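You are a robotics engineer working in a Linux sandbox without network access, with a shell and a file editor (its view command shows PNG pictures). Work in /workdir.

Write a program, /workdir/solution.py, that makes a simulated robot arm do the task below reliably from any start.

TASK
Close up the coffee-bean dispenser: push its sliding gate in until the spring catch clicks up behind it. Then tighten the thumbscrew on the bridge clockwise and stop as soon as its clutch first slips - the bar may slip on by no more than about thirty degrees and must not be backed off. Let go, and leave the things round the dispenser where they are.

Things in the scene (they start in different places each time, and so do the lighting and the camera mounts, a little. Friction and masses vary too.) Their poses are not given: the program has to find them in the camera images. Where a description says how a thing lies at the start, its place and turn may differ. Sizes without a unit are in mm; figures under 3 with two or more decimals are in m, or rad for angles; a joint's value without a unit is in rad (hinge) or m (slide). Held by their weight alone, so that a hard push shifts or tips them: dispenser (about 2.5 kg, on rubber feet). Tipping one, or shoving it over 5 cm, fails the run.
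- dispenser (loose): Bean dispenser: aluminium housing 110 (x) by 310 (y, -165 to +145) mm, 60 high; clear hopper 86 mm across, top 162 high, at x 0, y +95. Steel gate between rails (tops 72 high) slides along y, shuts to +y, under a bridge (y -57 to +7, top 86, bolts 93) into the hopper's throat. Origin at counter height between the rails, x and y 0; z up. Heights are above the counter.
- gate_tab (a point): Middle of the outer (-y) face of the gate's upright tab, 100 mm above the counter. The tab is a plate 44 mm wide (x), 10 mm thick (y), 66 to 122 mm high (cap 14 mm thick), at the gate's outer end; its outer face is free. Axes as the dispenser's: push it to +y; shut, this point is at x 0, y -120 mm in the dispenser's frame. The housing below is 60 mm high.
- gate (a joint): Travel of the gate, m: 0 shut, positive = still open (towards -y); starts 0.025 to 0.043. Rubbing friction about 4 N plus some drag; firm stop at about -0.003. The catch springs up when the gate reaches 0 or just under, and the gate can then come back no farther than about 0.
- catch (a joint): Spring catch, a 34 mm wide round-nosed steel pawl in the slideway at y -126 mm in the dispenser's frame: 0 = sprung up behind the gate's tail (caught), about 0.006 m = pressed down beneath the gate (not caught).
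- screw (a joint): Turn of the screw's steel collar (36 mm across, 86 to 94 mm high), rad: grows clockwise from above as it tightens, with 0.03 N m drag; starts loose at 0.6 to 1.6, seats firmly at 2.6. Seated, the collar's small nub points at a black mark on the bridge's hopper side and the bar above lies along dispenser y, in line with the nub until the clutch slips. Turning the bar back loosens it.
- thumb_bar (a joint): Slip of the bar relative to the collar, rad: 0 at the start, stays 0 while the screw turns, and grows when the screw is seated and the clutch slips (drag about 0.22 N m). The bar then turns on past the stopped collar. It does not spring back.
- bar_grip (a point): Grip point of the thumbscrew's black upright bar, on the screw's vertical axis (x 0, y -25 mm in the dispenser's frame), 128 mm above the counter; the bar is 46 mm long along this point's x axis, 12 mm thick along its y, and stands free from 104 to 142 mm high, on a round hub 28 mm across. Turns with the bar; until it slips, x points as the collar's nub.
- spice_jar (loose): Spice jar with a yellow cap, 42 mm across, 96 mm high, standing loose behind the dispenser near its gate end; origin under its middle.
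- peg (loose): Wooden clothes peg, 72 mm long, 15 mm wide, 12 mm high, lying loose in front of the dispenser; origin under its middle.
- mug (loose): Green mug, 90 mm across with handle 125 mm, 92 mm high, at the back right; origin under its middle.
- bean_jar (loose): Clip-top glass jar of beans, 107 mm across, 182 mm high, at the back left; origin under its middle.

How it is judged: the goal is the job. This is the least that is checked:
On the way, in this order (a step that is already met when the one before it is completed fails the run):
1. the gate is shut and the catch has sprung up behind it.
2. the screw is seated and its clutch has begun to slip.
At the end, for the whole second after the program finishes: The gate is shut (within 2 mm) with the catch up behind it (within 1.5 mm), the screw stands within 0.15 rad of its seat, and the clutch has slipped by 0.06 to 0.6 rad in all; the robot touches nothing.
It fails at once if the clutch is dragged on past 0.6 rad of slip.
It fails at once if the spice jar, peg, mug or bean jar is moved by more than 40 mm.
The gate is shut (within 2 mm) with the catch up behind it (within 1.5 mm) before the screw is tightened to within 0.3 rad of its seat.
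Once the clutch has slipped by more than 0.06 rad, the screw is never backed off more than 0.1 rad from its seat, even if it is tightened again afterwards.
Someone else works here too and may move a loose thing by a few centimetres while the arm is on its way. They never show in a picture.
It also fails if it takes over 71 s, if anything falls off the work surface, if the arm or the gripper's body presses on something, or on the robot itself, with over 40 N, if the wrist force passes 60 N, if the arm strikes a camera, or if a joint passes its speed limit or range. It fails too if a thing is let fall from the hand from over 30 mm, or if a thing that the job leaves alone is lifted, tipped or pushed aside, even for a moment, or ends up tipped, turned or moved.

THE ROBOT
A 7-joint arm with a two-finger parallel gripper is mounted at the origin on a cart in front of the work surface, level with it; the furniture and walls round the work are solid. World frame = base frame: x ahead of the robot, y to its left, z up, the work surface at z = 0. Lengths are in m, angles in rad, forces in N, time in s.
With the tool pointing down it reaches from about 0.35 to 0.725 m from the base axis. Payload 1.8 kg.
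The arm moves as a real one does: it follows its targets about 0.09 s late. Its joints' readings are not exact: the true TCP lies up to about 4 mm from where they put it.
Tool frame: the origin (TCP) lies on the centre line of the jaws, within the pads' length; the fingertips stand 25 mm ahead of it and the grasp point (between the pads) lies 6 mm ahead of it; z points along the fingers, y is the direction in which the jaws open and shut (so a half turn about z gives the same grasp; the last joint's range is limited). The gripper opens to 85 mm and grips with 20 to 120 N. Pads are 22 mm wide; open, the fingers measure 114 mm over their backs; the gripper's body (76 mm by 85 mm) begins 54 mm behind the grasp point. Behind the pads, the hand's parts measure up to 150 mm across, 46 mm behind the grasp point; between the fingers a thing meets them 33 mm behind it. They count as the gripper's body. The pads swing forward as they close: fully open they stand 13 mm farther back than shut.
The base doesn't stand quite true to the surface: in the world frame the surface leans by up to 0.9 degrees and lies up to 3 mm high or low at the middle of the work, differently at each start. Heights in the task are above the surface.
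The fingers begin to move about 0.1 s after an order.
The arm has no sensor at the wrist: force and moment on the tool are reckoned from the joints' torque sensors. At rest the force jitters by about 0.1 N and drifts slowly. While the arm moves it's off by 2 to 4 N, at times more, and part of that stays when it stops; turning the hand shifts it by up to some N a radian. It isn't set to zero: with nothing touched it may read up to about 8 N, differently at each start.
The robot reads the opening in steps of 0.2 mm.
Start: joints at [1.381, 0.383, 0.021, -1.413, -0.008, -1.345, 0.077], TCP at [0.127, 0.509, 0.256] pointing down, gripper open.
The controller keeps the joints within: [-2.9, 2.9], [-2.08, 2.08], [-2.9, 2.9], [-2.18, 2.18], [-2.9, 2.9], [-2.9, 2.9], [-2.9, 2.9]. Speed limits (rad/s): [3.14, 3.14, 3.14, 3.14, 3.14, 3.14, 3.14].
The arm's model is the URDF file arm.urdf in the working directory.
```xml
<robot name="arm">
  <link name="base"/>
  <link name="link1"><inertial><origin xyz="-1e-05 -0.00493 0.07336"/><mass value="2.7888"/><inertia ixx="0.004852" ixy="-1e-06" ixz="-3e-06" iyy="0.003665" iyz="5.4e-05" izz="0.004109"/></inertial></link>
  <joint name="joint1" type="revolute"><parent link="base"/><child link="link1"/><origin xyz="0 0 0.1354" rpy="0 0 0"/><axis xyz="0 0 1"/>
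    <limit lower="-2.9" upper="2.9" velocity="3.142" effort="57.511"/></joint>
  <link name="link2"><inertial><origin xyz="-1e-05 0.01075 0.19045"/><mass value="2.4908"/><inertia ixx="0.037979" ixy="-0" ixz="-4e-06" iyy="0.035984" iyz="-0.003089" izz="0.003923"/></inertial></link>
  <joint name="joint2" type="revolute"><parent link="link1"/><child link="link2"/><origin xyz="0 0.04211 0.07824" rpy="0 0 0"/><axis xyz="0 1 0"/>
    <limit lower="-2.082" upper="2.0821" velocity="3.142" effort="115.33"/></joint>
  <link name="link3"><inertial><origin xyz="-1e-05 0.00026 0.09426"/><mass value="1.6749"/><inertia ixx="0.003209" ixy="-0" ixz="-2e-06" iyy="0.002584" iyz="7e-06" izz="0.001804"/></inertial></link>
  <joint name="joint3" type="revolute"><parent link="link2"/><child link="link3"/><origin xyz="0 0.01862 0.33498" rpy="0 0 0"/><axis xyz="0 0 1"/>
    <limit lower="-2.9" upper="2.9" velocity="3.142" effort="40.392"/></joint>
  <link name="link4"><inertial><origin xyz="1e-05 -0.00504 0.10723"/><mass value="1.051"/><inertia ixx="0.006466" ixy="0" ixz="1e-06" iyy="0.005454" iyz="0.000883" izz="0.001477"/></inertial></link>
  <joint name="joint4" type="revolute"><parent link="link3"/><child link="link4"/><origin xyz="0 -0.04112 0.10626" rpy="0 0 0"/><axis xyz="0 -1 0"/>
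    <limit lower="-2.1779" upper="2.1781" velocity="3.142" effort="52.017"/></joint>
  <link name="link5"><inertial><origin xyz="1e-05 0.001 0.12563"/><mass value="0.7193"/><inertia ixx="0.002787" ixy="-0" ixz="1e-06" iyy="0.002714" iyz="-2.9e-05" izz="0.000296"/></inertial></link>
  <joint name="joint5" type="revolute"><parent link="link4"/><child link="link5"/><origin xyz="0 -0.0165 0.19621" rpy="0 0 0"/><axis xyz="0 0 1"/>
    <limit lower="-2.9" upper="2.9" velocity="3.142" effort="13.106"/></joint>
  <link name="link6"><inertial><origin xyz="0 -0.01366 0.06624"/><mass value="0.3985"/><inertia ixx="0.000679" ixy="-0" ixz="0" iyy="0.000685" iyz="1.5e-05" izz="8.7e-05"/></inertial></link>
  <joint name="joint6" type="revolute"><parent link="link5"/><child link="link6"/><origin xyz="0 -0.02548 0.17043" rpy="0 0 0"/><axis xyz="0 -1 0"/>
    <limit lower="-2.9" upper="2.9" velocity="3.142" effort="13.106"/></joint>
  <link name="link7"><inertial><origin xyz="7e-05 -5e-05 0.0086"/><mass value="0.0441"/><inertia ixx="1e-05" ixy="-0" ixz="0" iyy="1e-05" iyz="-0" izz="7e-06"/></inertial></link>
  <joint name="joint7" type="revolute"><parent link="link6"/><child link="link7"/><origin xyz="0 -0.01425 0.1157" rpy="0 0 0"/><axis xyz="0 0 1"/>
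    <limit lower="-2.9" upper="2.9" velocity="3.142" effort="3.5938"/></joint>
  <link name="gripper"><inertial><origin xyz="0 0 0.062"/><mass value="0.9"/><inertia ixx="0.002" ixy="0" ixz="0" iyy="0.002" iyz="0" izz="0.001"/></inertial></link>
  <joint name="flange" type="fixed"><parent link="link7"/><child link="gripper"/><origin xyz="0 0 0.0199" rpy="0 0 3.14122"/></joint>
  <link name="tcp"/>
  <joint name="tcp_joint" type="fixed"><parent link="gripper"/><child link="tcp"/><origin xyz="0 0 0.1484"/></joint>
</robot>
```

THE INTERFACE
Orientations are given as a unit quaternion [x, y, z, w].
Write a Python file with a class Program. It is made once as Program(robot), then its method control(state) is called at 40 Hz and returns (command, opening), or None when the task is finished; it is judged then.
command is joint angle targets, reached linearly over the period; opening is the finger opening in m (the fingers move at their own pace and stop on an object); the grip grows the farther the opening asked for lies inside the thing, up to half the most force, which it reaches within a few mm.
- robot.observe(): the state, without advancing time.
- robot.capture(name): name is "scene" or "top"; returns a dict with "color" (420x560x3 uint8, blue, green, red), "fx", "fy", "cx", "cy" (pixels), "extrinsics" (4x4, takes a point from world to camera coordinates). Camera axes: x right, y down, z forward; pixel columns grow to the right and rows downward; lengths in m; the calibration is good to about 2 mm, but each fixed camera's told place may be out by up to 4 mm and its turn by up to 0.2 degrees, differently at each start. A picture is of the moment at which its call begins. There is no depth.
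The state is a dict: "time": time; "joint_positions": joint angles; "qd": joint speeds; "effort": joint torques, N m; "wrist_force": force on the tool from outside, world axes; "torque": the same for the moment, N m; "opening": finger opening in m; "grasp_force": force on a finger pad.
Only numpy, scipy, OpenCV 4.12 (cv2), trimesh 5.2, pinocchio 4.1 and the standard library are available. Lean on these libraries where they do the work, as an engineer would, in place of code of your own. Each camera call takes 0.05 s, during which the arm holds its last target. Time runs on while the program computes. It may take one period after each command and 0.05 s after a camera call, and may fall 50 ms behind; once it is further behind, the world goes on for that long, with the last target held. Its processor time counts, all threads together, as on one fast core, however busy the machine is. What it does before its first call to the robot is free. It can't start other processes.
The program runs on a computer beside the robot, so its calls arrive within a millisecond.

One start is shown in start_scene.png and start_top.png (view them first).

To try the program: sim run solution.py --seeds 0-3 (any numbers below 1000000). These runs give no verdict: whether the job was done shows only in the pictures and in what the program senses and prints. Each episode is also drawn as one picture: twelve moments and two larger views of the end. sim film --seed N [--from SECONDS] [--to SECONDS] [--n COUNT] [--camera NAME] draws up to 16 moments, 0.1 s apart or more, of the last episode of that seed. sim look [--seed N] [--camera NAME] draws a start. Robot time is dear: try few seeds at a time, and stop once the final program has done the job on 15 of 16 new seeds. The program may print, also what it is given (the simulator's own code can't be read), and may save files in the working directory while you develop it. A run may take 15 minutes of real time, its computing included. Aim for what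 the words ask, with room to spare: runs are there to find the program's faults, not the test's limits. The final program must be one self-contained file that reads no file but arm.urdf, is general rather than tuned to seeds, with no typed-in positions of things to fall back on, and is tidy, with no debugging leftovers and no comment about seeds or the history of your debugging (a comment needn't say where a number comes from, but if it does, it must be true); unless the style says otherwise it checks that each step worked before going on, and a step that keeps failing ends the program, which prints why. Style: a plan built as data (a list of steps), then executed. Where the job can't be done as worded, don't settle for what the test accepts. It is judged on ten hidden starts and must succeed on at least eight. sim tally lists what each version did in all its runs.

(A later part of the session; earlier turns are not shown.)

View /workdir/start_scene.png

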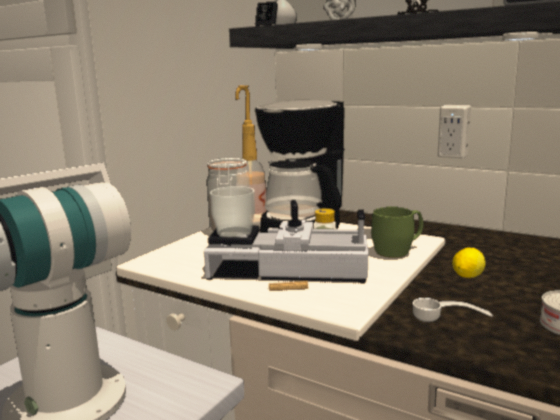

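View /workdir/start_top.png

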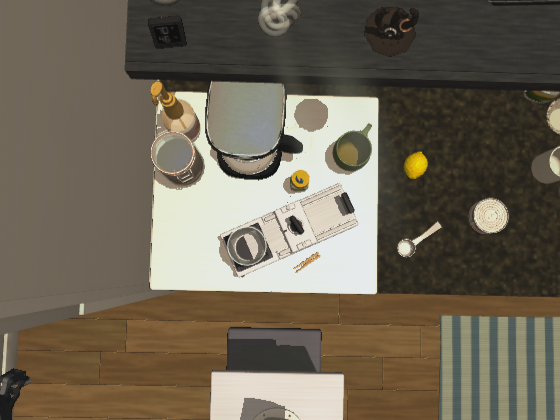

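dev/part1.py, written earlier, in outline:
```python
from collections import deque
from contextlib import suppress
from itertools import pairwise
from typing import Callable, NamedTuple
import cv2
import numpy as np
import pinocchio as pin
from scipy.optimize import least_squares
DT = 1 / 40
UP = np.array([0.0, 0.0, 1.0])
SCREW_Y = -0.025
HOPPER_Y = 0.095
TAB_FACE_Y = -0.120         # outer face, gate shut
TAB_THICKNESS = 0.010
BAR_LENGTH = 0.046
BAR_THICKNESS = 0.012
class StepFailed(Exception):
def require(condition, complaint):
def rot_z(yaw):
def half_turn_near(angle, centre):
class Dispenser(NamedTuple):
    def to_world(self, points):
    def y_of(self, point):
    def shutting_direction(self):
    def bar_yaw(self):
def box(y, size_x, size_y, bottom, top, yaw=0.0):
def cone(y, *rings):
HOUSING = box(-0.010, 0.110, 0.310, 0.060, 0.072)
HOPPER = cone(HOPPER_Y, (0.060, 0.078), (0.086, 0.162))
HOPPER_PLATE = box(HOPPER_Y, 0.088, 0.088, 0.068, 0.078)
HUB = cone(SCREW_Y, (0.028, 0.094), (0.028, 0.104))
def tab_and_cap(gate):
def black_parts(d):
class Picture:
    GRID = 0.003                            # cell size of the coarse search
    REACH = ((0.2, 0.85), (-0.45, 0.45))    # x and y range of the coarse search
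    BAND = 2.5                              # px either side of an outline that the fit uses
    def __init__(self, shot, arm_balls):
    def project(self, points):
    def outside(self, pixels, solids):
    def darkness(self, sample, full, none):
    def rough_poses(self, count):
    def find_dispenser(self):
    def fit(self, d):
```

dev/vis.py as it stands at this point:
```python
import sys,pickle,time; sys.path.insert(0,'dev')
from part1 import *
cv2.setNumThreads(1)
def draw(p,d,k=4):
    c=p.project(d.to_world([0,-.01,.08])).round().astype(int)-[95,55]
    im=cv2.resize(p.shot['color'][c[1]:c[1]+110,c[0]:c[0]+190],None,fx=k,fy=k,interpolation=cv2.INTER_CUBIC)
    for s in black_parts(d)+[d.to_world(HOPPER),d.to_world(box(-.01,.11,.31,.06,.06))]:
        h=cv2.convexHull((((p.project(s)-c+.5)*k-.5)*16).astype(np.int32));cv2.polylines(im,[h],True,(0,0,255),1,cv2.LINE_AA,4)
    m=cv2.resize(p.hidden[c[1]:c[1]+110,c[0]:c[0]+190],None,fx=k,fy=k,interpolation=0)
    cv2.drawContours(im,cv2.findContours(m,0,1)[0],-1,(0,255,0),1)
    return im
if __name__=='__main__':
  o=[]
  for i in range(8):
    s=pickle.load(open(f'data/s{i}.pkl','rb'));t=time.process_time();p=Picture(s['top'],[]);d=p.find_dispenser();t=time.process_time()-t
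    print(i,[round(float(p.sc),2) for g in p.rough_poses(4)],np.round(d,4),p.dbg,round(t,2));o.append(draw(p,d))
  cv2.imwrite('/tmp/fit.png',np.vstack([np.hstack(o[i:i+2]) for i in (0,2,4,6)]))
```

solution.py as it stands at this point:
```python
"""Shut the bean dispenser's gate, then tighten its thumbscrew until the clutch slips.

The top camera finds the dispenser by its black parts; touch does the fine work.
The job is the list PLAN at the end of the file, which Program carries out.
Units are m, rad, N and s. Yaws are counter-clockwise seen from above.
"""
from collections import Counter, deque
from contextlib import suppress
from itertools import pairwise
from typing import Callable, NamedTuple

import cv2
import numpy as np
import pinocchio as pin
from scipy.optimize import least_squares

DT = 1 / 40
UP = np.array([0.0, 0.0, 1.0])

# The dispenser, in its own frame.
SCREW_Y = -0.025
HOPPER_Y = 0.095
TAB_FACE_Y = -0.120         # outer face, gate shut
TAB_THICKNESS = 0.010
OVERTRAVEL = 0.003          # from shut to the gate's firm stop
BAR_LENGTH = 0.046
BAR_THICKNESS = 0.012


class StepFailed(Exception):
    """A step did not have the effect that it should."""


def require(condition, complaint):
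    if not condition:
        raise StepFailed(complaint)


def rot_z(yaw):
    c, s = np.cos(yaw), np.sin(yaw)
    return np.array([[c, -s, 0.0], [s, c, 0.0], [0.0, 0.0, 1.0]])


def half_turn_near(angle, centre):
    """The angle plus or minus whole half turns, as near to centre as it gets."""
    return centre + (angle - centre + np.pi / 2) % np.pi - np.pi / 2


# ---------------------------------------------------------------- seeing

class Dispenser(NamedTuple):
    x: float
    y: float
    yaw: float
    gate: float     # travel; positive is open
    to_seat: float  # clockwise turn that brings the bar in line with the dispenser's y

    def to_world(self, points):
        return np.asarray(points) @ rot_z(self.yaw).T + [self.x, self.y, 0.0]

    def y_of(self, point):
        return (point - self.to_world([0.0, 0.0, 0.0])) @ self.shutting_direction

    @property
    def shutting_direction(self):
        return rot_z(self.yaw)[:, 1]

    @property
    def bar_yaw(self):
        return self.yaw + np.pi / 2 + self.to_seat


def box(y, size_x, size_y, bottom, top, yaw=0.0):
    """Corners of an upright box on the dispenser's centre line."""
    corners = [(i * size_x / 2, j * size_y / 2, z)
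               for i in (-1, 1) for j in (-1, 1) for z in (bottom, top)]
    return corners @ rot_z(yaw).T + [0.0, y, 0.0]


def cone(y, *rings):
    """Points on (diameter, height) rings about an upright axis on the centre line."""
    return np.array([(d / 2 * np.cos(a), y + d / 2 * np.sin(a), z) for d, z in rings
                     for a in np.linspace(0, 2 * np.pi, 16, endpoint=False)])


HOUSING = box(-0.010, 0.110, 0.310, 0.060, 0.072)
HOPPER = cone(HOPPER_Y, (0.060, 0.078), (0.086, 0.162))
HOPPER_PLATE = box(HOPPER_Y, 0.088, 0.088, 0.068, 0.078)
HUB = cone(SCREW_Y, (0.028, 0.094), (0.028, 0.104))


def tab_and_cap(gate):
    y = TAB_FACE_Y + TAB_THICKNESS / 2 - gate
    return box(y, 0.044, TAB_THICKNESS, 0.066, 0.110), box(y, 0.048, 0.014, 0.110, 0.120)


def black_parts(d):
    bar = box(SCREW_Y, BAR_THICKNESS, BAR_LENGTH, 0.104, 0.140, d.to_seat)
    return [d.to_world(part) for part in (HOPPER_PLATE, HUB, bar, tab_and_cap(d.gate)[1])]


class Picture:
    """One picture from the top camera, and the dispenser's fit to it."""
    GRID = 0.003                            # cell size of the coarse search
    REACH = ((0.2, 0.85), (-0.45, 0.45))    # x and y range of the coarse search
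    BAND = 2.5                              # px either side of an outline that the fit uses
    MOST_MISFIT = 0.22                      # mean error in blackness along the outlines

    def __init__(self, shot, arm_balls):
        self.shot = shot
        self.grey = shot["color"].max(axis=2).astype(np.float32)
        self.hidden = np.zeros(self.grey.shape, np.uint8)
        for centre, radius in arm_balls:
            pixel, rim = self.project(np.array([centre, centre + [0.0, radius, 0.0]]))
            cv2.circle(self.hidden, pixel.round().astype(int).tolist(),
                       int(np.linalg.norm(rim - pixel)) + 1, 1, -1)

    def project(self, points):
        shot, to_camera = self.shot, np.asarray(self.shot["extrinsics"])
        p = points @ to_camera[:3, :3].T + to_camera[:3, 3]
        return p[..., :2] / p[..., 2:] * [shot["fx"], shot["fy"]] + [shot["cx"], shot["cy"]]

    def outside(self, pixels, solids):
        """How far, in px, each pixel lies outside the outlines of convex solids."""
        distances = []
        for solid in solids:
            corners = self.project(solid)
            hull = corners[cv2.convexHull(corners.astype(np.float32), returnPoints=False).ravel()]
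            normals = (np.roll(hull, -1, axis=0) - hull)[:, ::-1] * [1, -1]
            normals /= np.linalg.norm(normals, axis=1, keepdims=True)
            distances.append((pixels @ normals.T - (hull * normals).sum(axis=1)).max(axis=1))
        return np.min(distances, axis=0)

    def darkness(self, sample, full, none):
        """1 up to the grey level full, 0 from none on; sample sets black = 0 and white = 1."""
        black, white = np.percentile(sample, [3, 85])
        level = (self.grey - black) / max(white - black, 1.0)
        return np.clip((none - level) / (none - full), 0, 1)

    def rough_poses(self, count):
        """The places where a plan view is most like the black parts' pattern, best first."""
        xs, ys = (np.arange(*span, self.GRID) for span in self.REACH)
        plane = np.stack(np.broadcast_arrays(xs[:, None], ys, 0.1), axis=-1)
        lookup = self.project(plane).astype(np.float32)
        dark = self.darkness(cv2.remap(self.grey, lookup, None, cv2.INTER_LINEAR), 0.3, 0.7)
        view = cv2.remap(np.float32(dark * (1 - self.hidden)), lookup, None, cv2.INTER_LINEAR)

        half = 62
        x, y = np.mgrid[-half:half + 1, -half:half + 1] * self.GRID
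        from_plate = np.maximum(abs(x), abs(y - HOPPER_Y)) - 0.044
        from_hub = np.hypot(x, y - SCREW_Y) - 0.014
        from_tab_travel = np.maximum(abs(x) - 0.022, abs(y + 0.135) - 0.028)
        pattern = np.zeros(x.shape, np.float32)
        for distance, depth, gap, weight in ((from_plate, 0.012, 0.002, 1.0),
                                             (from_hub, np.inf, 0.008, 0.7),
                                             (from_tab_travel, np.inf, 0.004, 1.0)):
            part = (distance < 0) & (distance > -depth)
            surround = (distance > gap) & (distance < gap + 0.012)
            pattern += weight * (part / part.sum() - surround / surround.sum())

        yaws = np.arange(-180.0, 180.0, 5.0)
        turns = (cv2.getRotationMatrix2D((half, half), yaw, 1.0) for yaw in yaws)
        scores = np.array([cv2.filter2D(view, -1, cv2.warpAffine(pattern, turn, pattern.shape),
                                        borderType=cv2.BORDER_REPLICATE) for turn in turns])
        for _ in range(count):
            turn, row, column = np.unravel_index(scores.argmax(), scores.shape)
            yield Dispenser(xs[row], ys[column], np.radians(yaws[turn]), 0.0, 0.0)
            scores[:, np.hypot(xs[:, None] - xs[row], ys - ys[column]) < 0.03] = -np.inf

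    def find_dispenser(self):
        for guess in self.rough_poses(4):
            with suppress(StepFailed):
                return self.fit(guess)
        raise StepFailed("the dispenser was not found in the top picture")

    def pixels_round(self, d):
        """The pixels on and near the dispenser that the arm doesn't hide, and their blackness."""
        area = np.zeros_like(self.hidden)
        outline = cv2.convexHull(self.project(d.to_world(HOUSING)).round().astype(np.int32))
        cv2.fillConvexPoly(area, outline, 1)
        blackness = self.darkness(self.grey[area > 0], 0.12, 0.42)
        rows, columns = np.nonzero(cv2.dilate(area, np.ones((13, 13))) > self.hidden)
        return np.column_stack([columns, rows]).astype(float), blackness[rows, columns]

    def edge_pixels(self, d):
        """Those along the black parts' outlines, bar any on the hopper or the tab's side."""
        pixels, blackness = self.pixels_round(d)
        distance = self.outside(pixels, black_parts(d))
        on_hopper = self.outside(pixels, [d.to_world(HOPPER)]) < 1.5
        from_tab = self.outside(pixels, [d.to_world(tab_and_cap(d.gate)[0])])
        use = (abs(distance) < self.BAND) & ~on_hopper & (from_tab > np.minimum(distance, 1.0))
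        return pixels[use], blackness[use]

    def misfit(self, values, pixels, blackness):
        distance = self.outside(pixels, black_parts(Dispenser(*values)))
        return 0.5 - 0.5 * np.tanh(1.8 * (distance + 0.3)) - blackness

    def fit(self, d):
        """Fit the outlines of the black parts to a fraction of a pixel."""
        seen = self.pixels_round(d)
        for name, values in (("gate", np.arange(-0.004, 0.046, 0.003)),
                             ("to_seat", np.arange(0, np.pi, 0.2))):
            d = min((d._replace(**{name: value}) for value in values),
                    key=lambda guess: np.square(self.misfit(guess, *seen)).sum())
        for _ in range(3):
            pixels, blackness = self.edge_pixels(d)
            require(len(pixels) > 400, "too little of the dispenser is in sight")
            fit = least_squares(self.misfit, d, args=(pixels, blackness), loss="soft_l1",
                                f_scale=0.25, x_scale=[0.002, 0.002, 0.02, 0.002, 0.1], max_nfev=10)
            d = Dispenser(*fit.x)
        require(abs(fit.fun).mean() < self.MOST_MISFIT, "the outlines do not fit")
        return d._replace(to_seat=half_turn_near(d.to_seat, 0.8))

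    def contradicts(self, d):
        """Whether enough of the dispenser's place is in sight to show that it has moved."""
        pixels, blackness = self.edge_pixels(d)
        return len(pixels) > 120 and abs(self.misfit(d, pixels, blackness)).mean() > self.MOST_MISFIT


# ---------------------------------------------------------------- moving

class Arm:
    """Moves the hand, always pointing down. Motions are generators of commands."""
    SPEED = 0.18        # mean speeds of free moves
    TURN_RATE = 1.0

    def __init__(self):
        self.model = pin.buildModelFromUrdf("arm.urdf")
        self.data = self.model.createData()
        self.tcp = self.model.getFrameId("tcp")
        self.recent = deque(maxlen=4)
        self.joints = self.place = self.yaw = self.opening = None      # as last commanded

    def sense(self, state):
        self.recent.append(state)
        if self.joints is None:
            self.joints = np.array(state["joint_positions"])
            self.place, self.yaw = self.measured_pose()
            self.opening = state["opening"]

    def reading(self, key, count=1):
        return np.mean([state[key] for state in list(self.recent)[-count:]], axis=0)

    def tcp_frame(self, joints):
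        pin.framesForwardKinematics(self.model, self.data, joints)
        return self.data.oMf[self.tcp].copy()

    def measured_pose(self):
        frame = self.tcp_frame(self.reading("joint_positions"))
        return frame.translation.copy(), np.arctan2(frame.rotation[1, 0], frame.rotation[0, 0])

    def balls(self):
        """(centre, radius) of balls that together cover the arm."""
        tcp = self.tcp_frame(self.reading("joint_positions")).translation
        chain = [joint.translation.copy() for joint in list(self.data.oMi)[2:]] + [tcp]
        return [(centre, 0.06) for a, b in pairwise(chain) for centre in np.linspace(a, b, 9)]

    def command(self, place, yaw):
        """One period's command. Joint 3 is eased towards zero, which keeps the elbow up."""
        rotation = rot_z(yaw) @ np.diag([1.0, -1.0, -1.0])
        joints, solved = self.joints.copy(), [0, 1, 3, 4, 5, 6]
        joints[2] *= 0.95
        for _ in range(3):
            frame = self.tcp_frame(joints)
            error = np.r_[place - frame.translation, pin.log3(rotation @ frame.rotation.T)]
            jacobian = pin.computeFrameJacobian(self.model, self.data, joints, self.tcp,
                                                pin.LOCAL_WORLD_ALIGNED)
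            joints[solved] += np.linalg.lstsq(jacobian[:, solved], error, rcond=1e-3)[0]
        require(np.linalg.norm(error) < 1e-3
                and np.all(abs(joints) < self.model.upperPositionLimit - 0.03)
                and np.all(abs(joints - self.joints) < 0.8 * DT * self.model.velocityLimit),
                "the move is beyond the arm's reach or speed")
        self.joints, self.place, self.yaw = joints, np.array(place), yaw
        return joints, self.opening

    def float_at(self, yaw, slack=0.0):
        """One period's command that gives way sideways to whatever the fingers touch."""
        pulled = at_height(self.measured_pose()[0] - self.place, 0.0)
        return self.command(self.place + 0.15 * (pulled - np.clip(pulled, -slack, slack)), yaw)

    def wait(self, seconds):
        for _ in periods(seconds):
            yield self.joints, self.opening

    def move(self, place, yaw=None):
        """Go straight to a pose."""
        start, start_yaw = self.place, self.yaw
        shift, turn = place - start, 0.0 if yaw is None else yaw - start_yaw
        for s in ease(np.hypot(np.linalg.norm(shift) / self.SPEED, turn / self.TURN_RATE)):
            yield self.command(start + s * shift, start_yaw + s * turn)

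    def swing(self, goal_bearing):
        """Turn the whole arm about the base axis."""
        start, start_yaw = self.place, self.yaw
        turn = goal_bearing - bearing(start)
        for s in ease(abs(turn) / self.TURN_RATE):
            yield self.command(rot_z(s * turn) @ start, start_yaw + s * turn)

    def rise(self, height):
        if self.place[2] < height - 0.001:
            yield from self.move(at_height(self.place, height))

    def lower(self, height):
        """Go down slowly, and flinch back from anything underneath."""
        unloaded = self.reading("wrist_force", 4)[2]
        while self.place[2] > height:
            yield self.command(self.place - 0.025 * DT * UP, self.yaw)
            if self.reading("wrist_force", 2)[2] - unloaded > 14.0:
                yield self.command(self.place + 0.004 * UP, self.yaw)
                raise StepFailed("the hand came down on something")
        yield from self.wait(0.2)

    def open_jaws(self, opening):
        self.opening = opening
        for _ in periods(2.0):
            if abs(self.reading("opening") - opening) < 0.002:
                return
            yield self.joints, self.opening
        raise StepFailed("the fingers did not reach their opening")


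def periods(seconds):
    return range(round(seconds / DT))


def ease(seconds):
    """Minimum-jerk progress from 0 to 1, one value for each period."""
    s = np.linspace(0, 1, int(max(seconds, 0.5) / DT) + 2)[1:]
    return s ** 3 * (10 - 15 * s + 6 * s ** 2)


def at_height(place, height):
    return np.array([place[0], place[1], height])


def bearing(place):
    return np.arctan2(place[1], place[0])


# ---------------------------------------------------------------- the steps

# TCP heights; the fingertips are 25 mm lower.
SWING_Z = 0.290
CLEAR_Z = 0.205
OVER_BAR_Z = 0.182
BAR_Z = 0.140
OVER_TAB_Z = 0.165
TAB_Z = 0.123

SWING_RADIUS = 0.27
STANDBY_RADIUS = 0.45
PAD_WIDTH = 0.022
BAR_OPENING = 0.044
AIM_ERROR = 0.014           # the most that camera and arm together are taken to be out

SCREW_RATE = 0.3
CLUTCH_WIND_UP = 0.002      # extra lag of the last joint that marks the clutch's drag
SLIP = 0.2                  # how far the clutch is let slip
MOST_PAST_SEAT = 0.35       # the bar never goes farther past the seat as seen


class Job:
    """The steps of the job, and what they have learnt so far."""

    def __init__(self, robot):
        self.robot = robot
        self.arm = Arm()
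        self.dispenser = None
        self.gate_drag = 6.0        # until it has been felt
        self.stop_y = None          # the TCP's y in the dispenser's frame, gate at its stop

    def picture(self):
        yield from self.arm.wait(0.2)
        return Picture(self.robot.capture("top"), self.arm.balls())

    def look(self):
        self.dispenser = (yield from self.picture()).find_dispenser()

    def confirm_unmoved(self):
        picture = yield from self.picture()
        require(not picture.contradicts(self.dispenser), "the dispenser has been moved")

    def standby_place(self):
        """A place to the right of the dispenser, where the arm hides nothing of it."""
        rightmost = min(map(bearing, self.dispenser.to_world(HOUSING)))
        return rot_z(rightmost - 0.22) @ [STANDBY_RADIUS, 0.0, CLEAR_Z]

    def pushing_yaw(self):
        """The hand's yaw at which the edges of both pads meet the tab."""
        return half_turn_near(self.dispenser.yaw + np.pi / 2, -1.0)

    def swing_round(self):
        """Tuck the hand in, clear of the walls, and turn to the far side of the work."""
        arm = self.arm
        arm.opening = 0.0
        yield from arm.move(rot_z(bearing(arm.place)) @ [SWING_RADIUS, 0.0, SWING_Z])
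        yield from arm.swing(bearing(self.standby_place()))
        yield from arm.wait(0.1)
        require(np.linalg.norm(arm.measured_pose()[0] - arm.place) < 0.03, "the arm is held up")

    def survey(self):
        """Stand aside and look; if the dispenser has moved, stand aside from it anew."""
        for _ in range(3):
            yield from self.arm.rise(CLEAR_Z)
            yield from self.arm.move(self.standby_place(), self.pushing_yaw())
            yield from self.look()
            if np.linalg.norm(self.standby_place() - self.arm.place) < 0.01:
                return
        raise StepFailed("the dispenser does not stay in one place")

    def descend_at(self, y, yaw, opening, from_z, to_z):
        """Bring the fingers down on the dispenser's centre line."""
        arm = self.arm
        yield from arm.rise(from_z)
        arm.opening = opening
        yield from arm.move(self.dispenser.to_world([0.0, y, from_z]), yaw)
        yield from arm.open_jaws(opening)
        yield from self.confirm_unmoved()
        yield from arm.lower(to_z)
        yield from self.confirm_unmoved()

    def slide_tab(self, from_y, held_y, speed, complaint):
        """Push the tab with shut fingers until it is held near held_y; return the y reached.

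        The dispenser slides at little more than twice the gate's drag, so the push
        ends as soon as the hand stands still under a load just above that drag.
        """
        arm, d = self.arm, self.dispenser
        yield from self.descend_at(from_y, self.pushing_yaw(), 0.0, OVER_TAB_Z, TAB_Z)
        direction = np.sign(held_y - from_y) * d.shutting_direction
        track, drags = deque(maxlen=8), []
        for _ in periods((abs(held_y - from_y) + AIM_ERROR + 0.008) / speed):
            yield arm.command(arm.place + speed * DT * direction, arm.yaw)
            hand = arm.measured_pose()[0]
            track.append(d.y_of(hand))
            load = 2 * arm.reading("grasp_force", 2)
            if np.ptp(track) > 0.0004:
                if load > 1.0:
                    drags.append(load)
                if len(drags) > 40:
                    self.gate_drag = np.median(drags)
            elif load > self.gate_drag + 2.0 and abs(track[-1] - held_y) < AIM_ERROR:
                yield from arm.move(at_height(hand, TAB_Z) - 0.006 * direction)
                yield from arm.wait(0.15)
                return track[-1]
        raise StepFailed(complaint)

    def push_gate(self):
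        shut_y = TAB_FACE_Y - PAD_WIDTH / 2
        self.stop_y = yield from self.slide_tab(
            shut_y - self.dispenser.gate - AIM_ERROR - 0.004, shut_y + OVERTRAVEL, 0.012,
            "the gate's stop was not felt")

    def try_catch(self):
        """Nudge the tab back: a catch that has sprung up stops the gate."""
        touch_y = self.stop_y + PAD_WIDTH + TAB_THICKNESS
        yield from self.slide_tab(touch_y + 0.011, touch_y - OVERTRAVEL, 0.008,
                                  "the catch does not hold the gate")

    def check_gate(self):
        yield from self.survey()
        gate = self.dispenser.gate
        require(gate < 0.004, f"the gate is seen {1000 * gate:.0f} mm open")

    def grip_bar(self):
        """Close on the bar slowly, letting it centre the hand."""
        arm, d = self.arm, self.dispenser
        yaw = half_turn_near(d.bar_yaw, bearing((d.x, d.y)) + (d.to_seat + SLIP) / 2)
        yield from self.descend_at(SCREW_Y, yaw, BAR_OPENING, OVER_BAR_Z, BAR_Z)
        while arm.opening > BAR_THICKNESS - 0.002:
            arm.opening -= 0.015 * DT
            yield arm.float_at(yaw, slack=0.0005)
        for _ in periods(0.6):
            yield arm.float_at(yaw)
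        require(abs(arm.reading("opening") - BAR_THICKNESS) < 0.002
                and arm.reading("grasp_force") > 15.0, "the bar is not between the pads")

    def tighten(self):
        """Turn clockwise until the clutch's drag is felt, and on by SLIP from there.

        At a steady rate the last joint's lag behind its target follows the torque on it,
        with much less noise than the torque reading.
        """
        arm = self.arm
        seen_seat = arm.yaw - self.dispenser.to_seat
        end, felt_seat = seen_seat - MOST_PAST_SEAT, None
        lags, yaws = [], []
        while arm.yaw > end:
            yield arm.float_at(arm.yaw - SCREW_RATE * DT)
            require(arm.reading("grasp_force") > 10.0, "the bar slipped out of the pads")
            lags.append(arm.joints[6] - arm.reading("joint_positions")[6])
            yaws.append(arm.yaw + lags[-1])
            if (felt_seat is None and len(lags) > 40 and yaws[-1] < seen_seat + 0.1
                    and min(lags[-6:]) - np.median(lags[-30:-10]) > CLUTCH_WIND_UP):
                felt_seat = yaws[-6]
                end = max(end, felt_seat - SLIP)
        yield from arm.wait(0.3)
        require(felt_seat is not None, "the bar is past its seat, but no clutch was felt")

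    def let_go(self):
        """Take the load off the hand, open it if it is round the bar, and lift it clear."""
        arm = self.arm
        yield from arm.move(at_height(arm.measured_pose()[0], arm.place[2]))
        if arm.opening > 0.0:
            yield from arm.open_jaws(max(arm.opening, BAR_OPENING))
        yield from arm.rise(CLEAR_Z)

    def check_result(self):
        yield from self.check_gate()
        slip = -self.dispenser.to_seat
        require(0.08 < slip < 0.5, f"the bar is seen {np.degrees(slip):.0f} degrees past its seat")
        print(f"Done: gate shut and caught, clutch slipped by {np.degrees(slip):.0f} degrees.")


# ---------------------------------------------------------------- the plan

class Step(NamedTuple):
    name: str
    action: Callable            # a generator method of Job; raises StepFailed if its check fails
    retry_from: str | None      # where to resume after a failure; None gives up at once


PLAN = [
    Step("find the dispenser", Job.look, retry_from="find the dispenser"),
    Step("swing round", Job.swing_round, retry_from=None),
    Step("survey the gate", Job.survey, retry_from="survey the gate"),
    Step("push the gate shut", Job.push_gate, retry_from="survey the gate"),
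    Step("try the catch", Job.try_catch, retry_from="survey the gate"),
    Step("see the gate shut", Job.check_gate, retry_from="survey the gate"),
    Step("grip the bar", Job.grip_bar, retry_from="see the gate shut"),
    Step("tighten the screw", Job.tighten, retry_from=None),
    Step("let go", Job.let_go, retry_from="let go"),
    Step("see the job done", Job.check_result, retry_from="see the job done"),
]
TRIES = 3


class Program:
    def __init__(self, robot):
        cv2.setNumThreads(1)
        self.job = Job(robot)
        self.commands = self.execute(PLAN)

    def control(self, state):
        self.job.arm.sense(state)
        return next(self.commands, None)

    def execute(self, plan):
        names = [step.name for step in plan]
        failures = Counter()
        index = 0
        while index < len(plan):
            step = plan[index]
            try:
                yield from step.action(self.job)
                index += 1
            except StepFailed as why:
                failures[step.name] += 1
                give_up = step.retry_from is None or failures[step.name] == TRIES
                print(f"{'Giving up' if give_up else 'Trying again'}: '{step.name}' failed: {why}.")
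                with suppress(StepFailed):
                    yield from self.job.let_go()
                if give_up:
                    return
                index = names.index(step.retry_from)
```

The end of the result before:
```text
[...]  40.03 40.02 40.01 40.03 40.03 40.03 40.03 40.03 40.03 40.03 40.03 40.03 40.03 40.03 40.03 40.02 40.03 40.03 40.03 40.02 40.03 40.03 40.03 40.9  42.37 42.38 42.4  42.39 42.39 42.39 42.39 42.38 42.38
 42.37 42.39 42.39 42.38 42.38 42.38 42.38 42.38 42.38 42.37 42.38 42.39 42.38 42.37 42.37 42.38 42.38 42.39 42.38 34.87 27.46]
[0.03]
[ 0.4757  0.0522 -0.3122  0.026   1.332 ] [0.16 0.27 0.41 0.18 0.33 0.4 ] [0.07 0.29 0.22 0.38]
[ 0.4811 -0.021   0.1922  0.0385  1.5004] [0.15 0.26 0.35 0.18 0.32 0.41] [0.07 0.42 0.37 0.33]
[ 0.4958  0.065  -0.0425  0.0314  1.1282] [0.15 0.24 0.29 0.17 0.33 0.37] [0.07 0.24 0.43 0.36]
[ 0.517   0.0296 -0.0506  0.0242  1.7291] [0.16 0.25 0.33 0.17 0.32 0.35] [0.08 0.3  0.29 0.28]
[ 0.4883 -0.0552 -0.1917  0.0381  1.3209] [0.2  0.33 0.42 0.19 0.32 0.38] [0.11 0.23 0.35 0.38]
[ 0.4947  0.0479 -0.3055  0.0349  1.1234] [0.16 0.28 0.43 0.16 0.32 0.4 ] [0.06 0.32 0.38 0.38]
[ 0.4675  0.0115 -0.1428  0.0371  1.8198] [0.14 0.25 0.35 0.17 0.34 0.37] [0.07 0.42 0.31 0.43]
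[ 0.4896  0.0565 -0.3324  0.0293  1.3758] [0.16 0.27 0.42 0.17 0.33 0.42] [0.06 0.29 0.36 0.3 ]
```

```bash
cd /workdir; python3 - <<'E'
s=open('solution.py').read()
s=s.replace("CLUTCH_WIND_UP = 0.002 ","CLUTCH_WIND_UP = 0.001 ")
s=s.replace('''        for guess in self.rough_poses(4):
            with suppress(StepFailed):
                return self.fit(guess)
        raise StepFailed("the dispenser was not found in the top picture")
''','''        misfit, d = min(map(self.fit, self.rough_poses(4)))
        require(misfit < self.MOST_MISFIT, "the dispenser was not found in the top picture")
        return d
''')
s=s.replace('''            require(len(pixels) > 400, "too little of the dispenser is in sight")
''','''            if len(pixels) < 500:
                return np.inf, d
''')
s=s.replace('''        require(abs(fit.fun).mean() < self.MOST_MISFIT, "the outlines do not fit")
        return d._replace(''','''        return abs(fit.fun).mean(), d._replace(''')
s=s.replace("to a fraction of a pixel.","to a fraction of a pixel; return (misfit, pose).").replace("MOST_MISFIT = 0.22 ","MOST_MISFIT = 0.2  ")
open('solution.py','w').write(s)
E
cat solution.py dev/log.py > try2.py; time sim run try2.py --seeds 3-6
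```

```text
seed 3: ran (45.0 s, 3.73 s of it while the program computed)
  peaks (forces smoothed over 0.04 s; joint_speed as a share of its limit): {'wrist_N': 7.59, 'joint_speed': 0.59}
  printed:
    saw [0.517, 0.0296, -0.0506, 0.0242, 1.7292] mis 0.08
    saw [0.517, 0.0296, -0.0506, 0.0242, 1.7291] mis 0.08
    held -0.1245 expected -0.1280 drag 4.8
    held -0.0967 expected -0.0955 drag 4.8
    saw [0.517, 0.0296, -0.05, 0.0007, 1.7285] mis 0.11
    saw [0.517, 0.0297, -0.0507, 0.0007, -0.1656] mis 0.11
    Done: gate shut and caught, clutch slipped by 9 degrees.
    log 286978
seed 4: ran (44.01 s, 3.73 s of it while the program computed)
  peaks (forces smoothed over 0.04 s; joint_speed as a share of its limit): {'wrist_N': 8.32, 'joint_speed': 0.61}
  printed:
    saw [0.4883, -0.0552, -0.1918, 0.0382, 1.3208] mis 0.11
    saw [0.4883, -0.0552, -0.1918, 0.0383, 1.3209] mis 0.11
    held -0.1288 expected -0.1280 drag 4.8
    held -0.1009 expected -0.0998 drag 4.8
    saw [0.4883, -0.0552, -0.1924, 0.0039, 1.3216] mis 0.08
    saw [0.4882, -0.0553, -0.1922, 0.0037, -0.1965] mis 0.08
    Done: gate shut and caught, clutch slipped by 11 degrees.
    log 730217
seed 5: ran (42.65 s, 3.6 s of it while the program computed)
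  peaks (forces smoothed over 0.04 s; joint_speed as a share of its limit): {'wrist_N': 8.96, 'joint_speed': 0.62}
  printed:
    saw [0.4947, 0.0479, -0.3055, 0.0349, 1.1232] mis 0.06
    saw [0.4948, 0.0479, -0.3061, 0.0353, 1.1246] mis 0.07
    held -0.1284 expected -0.1280 drag 4.8
    held -0.1005 expected -0.0994 drag 4.8
    saw [0.4948, 0.0479, -0.3057, 0.0009, 1.1241] mis 0.10
    saw [0.4948, 0.0478, -0.3061, 0.0008, -0.2035] mis 0.10
    Done: gate shut and caught, clutch slipped by 12 degrees.
    log 800927
seed 6: ran (45.85 s, 3.8 s of it while the program computed)
  peaks (forces smoothed over 0.04 s; joint_speed as a share of its limit): {'wrist_N': 8.1, 'joint_speed': 0.62}
  printed:
    saw [0.4675, 0.0115, -0.1428, 0.0371, 1.8197] mis 0.07
    saw [0.4674, 0.0115, -0.1429, 0.0372, 1.8195] mis 0.07
    held -0.1270 expected -0.1280 drag 4.9
    held -0.0990 expected -0.0980 drag 4.9
    saw [0.4675, 0.0115, -0.1416, 0.0013, 1.819] mis 0.09
    saw [0.4677, 0.0114, -0.1401, 0.0013, -0.2252] mis 0.09
    Done: gate shut and caught, clutch slipped by 13 degrees.
    log 228903
seed 3 drawn, picture: /workdir/pics/film_15_3.png
seed 4 drawn, picture: /workdir/pics/film_15_4.png
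seed 5 drawn, picture: /workdir/pics/film_15_5.png
seed 6 drawn, picture: /workdir/pics/film_15_6.png
4 run

real	1m8.584s
user	0m0.026s
sys	0m0.004s
```

```bash
cd /workdir; sed -i "s/from part1 import \*/sys.path.insert(0,'.')\nfrom solution import */" dev/vis.py; cat > dev/an.py <<'E'
import sys;sys.path.insert(0,'dev')
from vis import *
def pic(l):
    p=Picture(l[0],[]);p.hidden=l[1];return p
def report(k):
    D=pickle.load(open(f'data/r{k}.pkl','rb'));o=[]
    for l in D['conf']:
        p=pic(l);d=Dispenser(*l[2]);e=p.edge_pixels(d);o.append('%d:%.2f'%(len(e[0]),abs(p.misfit(d,*e)).mean() if len(e[0]) else 0))
    m=dict(D['marks']);print(k,*o,end=' | ')
    if 'let go' in m:
        L=[l for l in D['log'] if m['tighten the screw']<=l['time']<m['let go']];lag=np.array([l['cq'][6]-l['joint_positions'][6] for l in L])*1e3
        b=np.median(lag[20:60]);i=np.argmax(lag>b+1);d=Dispenser(*D['looks'][-1][2]);r=lambda l:half_turn_near(l['y']-d.yaw-np.pi/2,0)
        print('noise %.2f step %.2f onset %.3f feltslip %.3f shift %.1f'%(np.ptp(lag[20:i-2]),np.median(lag[i:i+15])-b,r(L[i]),r(L[i])-r(L[-1]),1e3*np.linalg.norm((L[-1]['p']-d.to_world([0,SCREW_Y,0]))[:2])),end='')
    print();return D
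if __name__=='__main__':
    for k in sys.argv[1:]:report(k)
E
python3 - <<'E'
import sys;sys.path.insert(0,'dev')
from an import *
rows=[];z=[]
for k in '286978 730217 800927 228903'.split():
    D=report(k)
    rows.append(np.hstack([draw(pic(l),Dispenser(*l[2]),2) for l in [D['looks'][1]]+D['conf'][1::2]]))
    l=D['looks'][-1];d=Dispenser(*l[2]);p=pic(l);X,Y=np.meshgrid(np.arange(.04,-.04,-.0002),np.arange(-.09,-.16601,-.0002),indexing='ij')
    z.append(cv2.remap(l[0]['color'],p.project(d.to_world(np.dstack([X,Y,X*0+.06]))).astype('f4'),None,cv2.INTER_CUBIC))
cv2.imwrite('/tmp/c.png',np.vstack(rows+[np.hstack(z)[:,:1520]]))
E
```

View /tmp/c.png

```text
286978 775:0.08 775:0.08 474:0.08 480:0.08 352:0.13 360:0.13 | noise 0.12 step 2.26 onset -0.009 feltslip 0.189 shift 4.5
730217 755:0.06 755:0.06 650:0.12 609:0.12 554:0.13 574:0.13 | noise 0.35 step 2.00 onset -0.014 feltslip 0.204 shift 7.8
800927 756:0.07 756:0.07 518:0.06 540:0.08 411:0.11 424:0.12 | 
Traceback (most recent call last):
  File "<stdin>", line 5, in <module>
  File "/workdir/dev/an.py", line 13, in report
    print('noise %.2f step %.2f onset %.3f feltslip %.3f shift %.1f'%(np.ptp(lag[20:i-2]),np.median(lag[i:i+15])-b,r(L[i]),r(L[i])-r(L[-1]),1e3*np.linalg.norm((L[-1]['p']-d.to_world([0,SCREW_Y,0]))[:2])),end='')
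                                                                      ~~~~~~^^^^^^^^^^^^^
ValueError: zero-size array to reduction operation maximum which has no identity
```

```text
The path /tmp/c.png does not exist. Please provide a valid path.
```

```bash
cd /workdir; sed -i 's/i=np.argmax(lag>b+1)/i=30+np.argmax(lag[30:]>b+1)/' dev/an.py; python3 - <<'E'
import sys;sys.path.insert(0,'dev')
from an import *
np.set_printoptions(precision=1,suppress=True,linewidth=200)
rows=[];z=[]
for k in '286978 730217 800927 228903'.split():
    D=report(k);m=dict(D['marks'])
    if k in('730217','800927'):print(np.array([l['cq'][6]-l['joint_positions'][6] for l in D['log'] if m['tighten the screw']<=l['time']<m['let go']])*1e3)
    rows.append(np.hstack([draw(pic(l),Dispenser(*l[2]),2) for l in [D['looks'][1]]+D['conf'][1::2]]))
    l=D['looks'][-1];d=Dispenser(*l[2]);p=pic(l);X,Y=np.meshgrid(np.arange(.04,-.04,-.0002),np.arange(-.09,-.16601,-.0002),indexing='ij')
    z.append(cv2.remap(l[0]['color'],p.project(d.to_world(np.dstack([X,Y,X*0+.06]))).astype('f4'),None,cv2.INTER_CUBIC))
cv2.imwrite('/tmp/c.png',np.vstack(rows+[np.hstack(z)[:,:1520]]))
E
```

View /tmp/c.png

```text
286978 775:0.08 775:0.08 474:0.08 480:0.08 352:0.13 360:0.13 | noise 0.12 step 2.26 onset -0.009 feltslip 0.189 shift 4.5
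730217 755:0.06 755:0.06 650:0.12 609:0.12 554:0.13 574:0.13 | noise 0.35 step 2.00 onset -0.014 feltslip 0.204 shift 7.8
[ 7.6 15.  21.  25.2 27.9 29.6 30.7 31.3 31.7 32.  32.1 32.2 32.3 32.3 32.3 32.3 32.4 32.4 32.4 32.4 32.4 32.4 32.4 32.4 32.4 32.4 32.4 32.4 32.4 32.4 32.4 32.4 32.4 32.4 32.4 32.4 32.4 32.4 32.4
 32.4 32.4 32.4 32.4 32.4 32.4 32.4 32.4 32.4 32.4 32.4 32.4 32.4 32.4 32.4 32.4 32.4 32.4 32.4 32.4 32.4 32.4 32.4 32.4 32.4 32.4 32.4 32.4 32.4 32.4 32.4 32.4 32.4 32.4 32.4 32.4 32.4 32.4 32.4
 32.4 32.4 32.4 32.4 32.4 32.4 32.4 32.4 32.4 32.3 32.3 32.3 32.3 32.3 32.3 32.3 32.3 32.3 32.3 32.3 32.3 32.3 32.3 32.3 32.3 32.3 32.3 32.3 32.3 32.3 32.3 32.3 32.3 32.3 32.3 32.3 32.3 32.3 32.3
 32.3 32.3 32.3 32.3 32.3 32.3 32.3 32.3 32.3 32.2 32.2 32.2 32.2 32.2 32.2 32.2 32.2 32.2 32.2 32.2 32.2 32.2 32.2 32.2 32.2 32.2 32.2 32.2 32.2 32.2 32.2 32.2 32.2 32.2 32.2 32.2 32.2 32.2 32.2
 32.2 32.2 32.2 32.2 32.1 32.1 32.1 32.1 32.1 32.1 32.1 32.1 32.1 32.1 32.1 32.1 32.1 32.1 32.1 32.1 32.1 32.1 32.1 32.1 32.1 32.9 34.4 34.4 34.4 34.4 34.4 34.4 34.4 34.4 34.4 34.4 34.4 34.4 34.4
 34.4 34.4 34.4 34.4 34.4 34.4 34.4 34.4 34.4 34.4 34.4 26.9 19.5 13.5  9.2  6.5  4.7  3.7  3.   2.6  2.3  2.2  2.1]
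800927 756:0.07 756:0.07 518:0.06 540:0.08 411:0.11 424:0.12 | noise 1.61 step 1.97 onset -0.011 feltslip 0.197 shift 1.9
[ 3.7 11.2 18.7 26.1 33.6 35.2 35.7 35.8 35.8 35.6 35.4 35.1 34.8 34.6 34.5 34.4 34.3 34.2 34.1 34.  33.9 33.8 33.7 33.6 33.5 33.4 33.4 33.3 33.2 33.1 33.1 33.  33.  32.9 32.9 32.8 32.8 32.7 32.7
 32.7 32.6 32.6 32.6 32.5 32.5 32.5 32.4 32.4 32.4 32.4 32.3 32.3 32.3 32.3 32.3 32.3 32.3 32.3 32.3 32.3 32.3 32.3 32.3 32.3 32.3 32.3 32.3 32.3 32.3 32.3 32.3 32.3 32.3 32.3 32.3 32.3 32.3 32.3
 32.3 32.3 32.3 32.3 32.3 32.3 32.3 32.3 32.3 32.3 32.3 32.3 32.3 32.3 32.3 32.3 32.3 32.3 32.3 32.3 32.3 32.3 32.3 32.3 32.3 32.3 32.3 32.3 32.3 32.3 32.3 32.3 32.3 32.3 32.3 32.3 32.3 32.3 32.3
 32.3 32.3 32.3 32.3 32.3 32.3 32.3 32.3 32.3 32.3 32.3 32.3 32.3 32.3 32.3 32.3 32.3 32.3 32.3 32.2 32.3 32.3 32.2 32.3 32.3 32.3 32.3 32.2 32.3 32.2 32.3 32.2 32.2 32.3 32.2 32.2 32.3 33.6 34.6
 34.6 34.6 34.6 34.6 34.6 34.6 34.6 34.6 34.6 34.6 34.6 34.6 34.6 34.6 34.6 34.6 34.6 34.6 34.6 34.6 34.6 34.6 27.1 19.7 13.7  9.4  6.7  4.9  3.8  3.2  2.8  2.5  2.4  2.3]
228903 749:0.07 749:0.07 461:0.06 495:0.06 367:0.12 388:0.13 | noise 1.16 step 0.21 onset -1.522 feltslip -1.301 shift 1.3
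```

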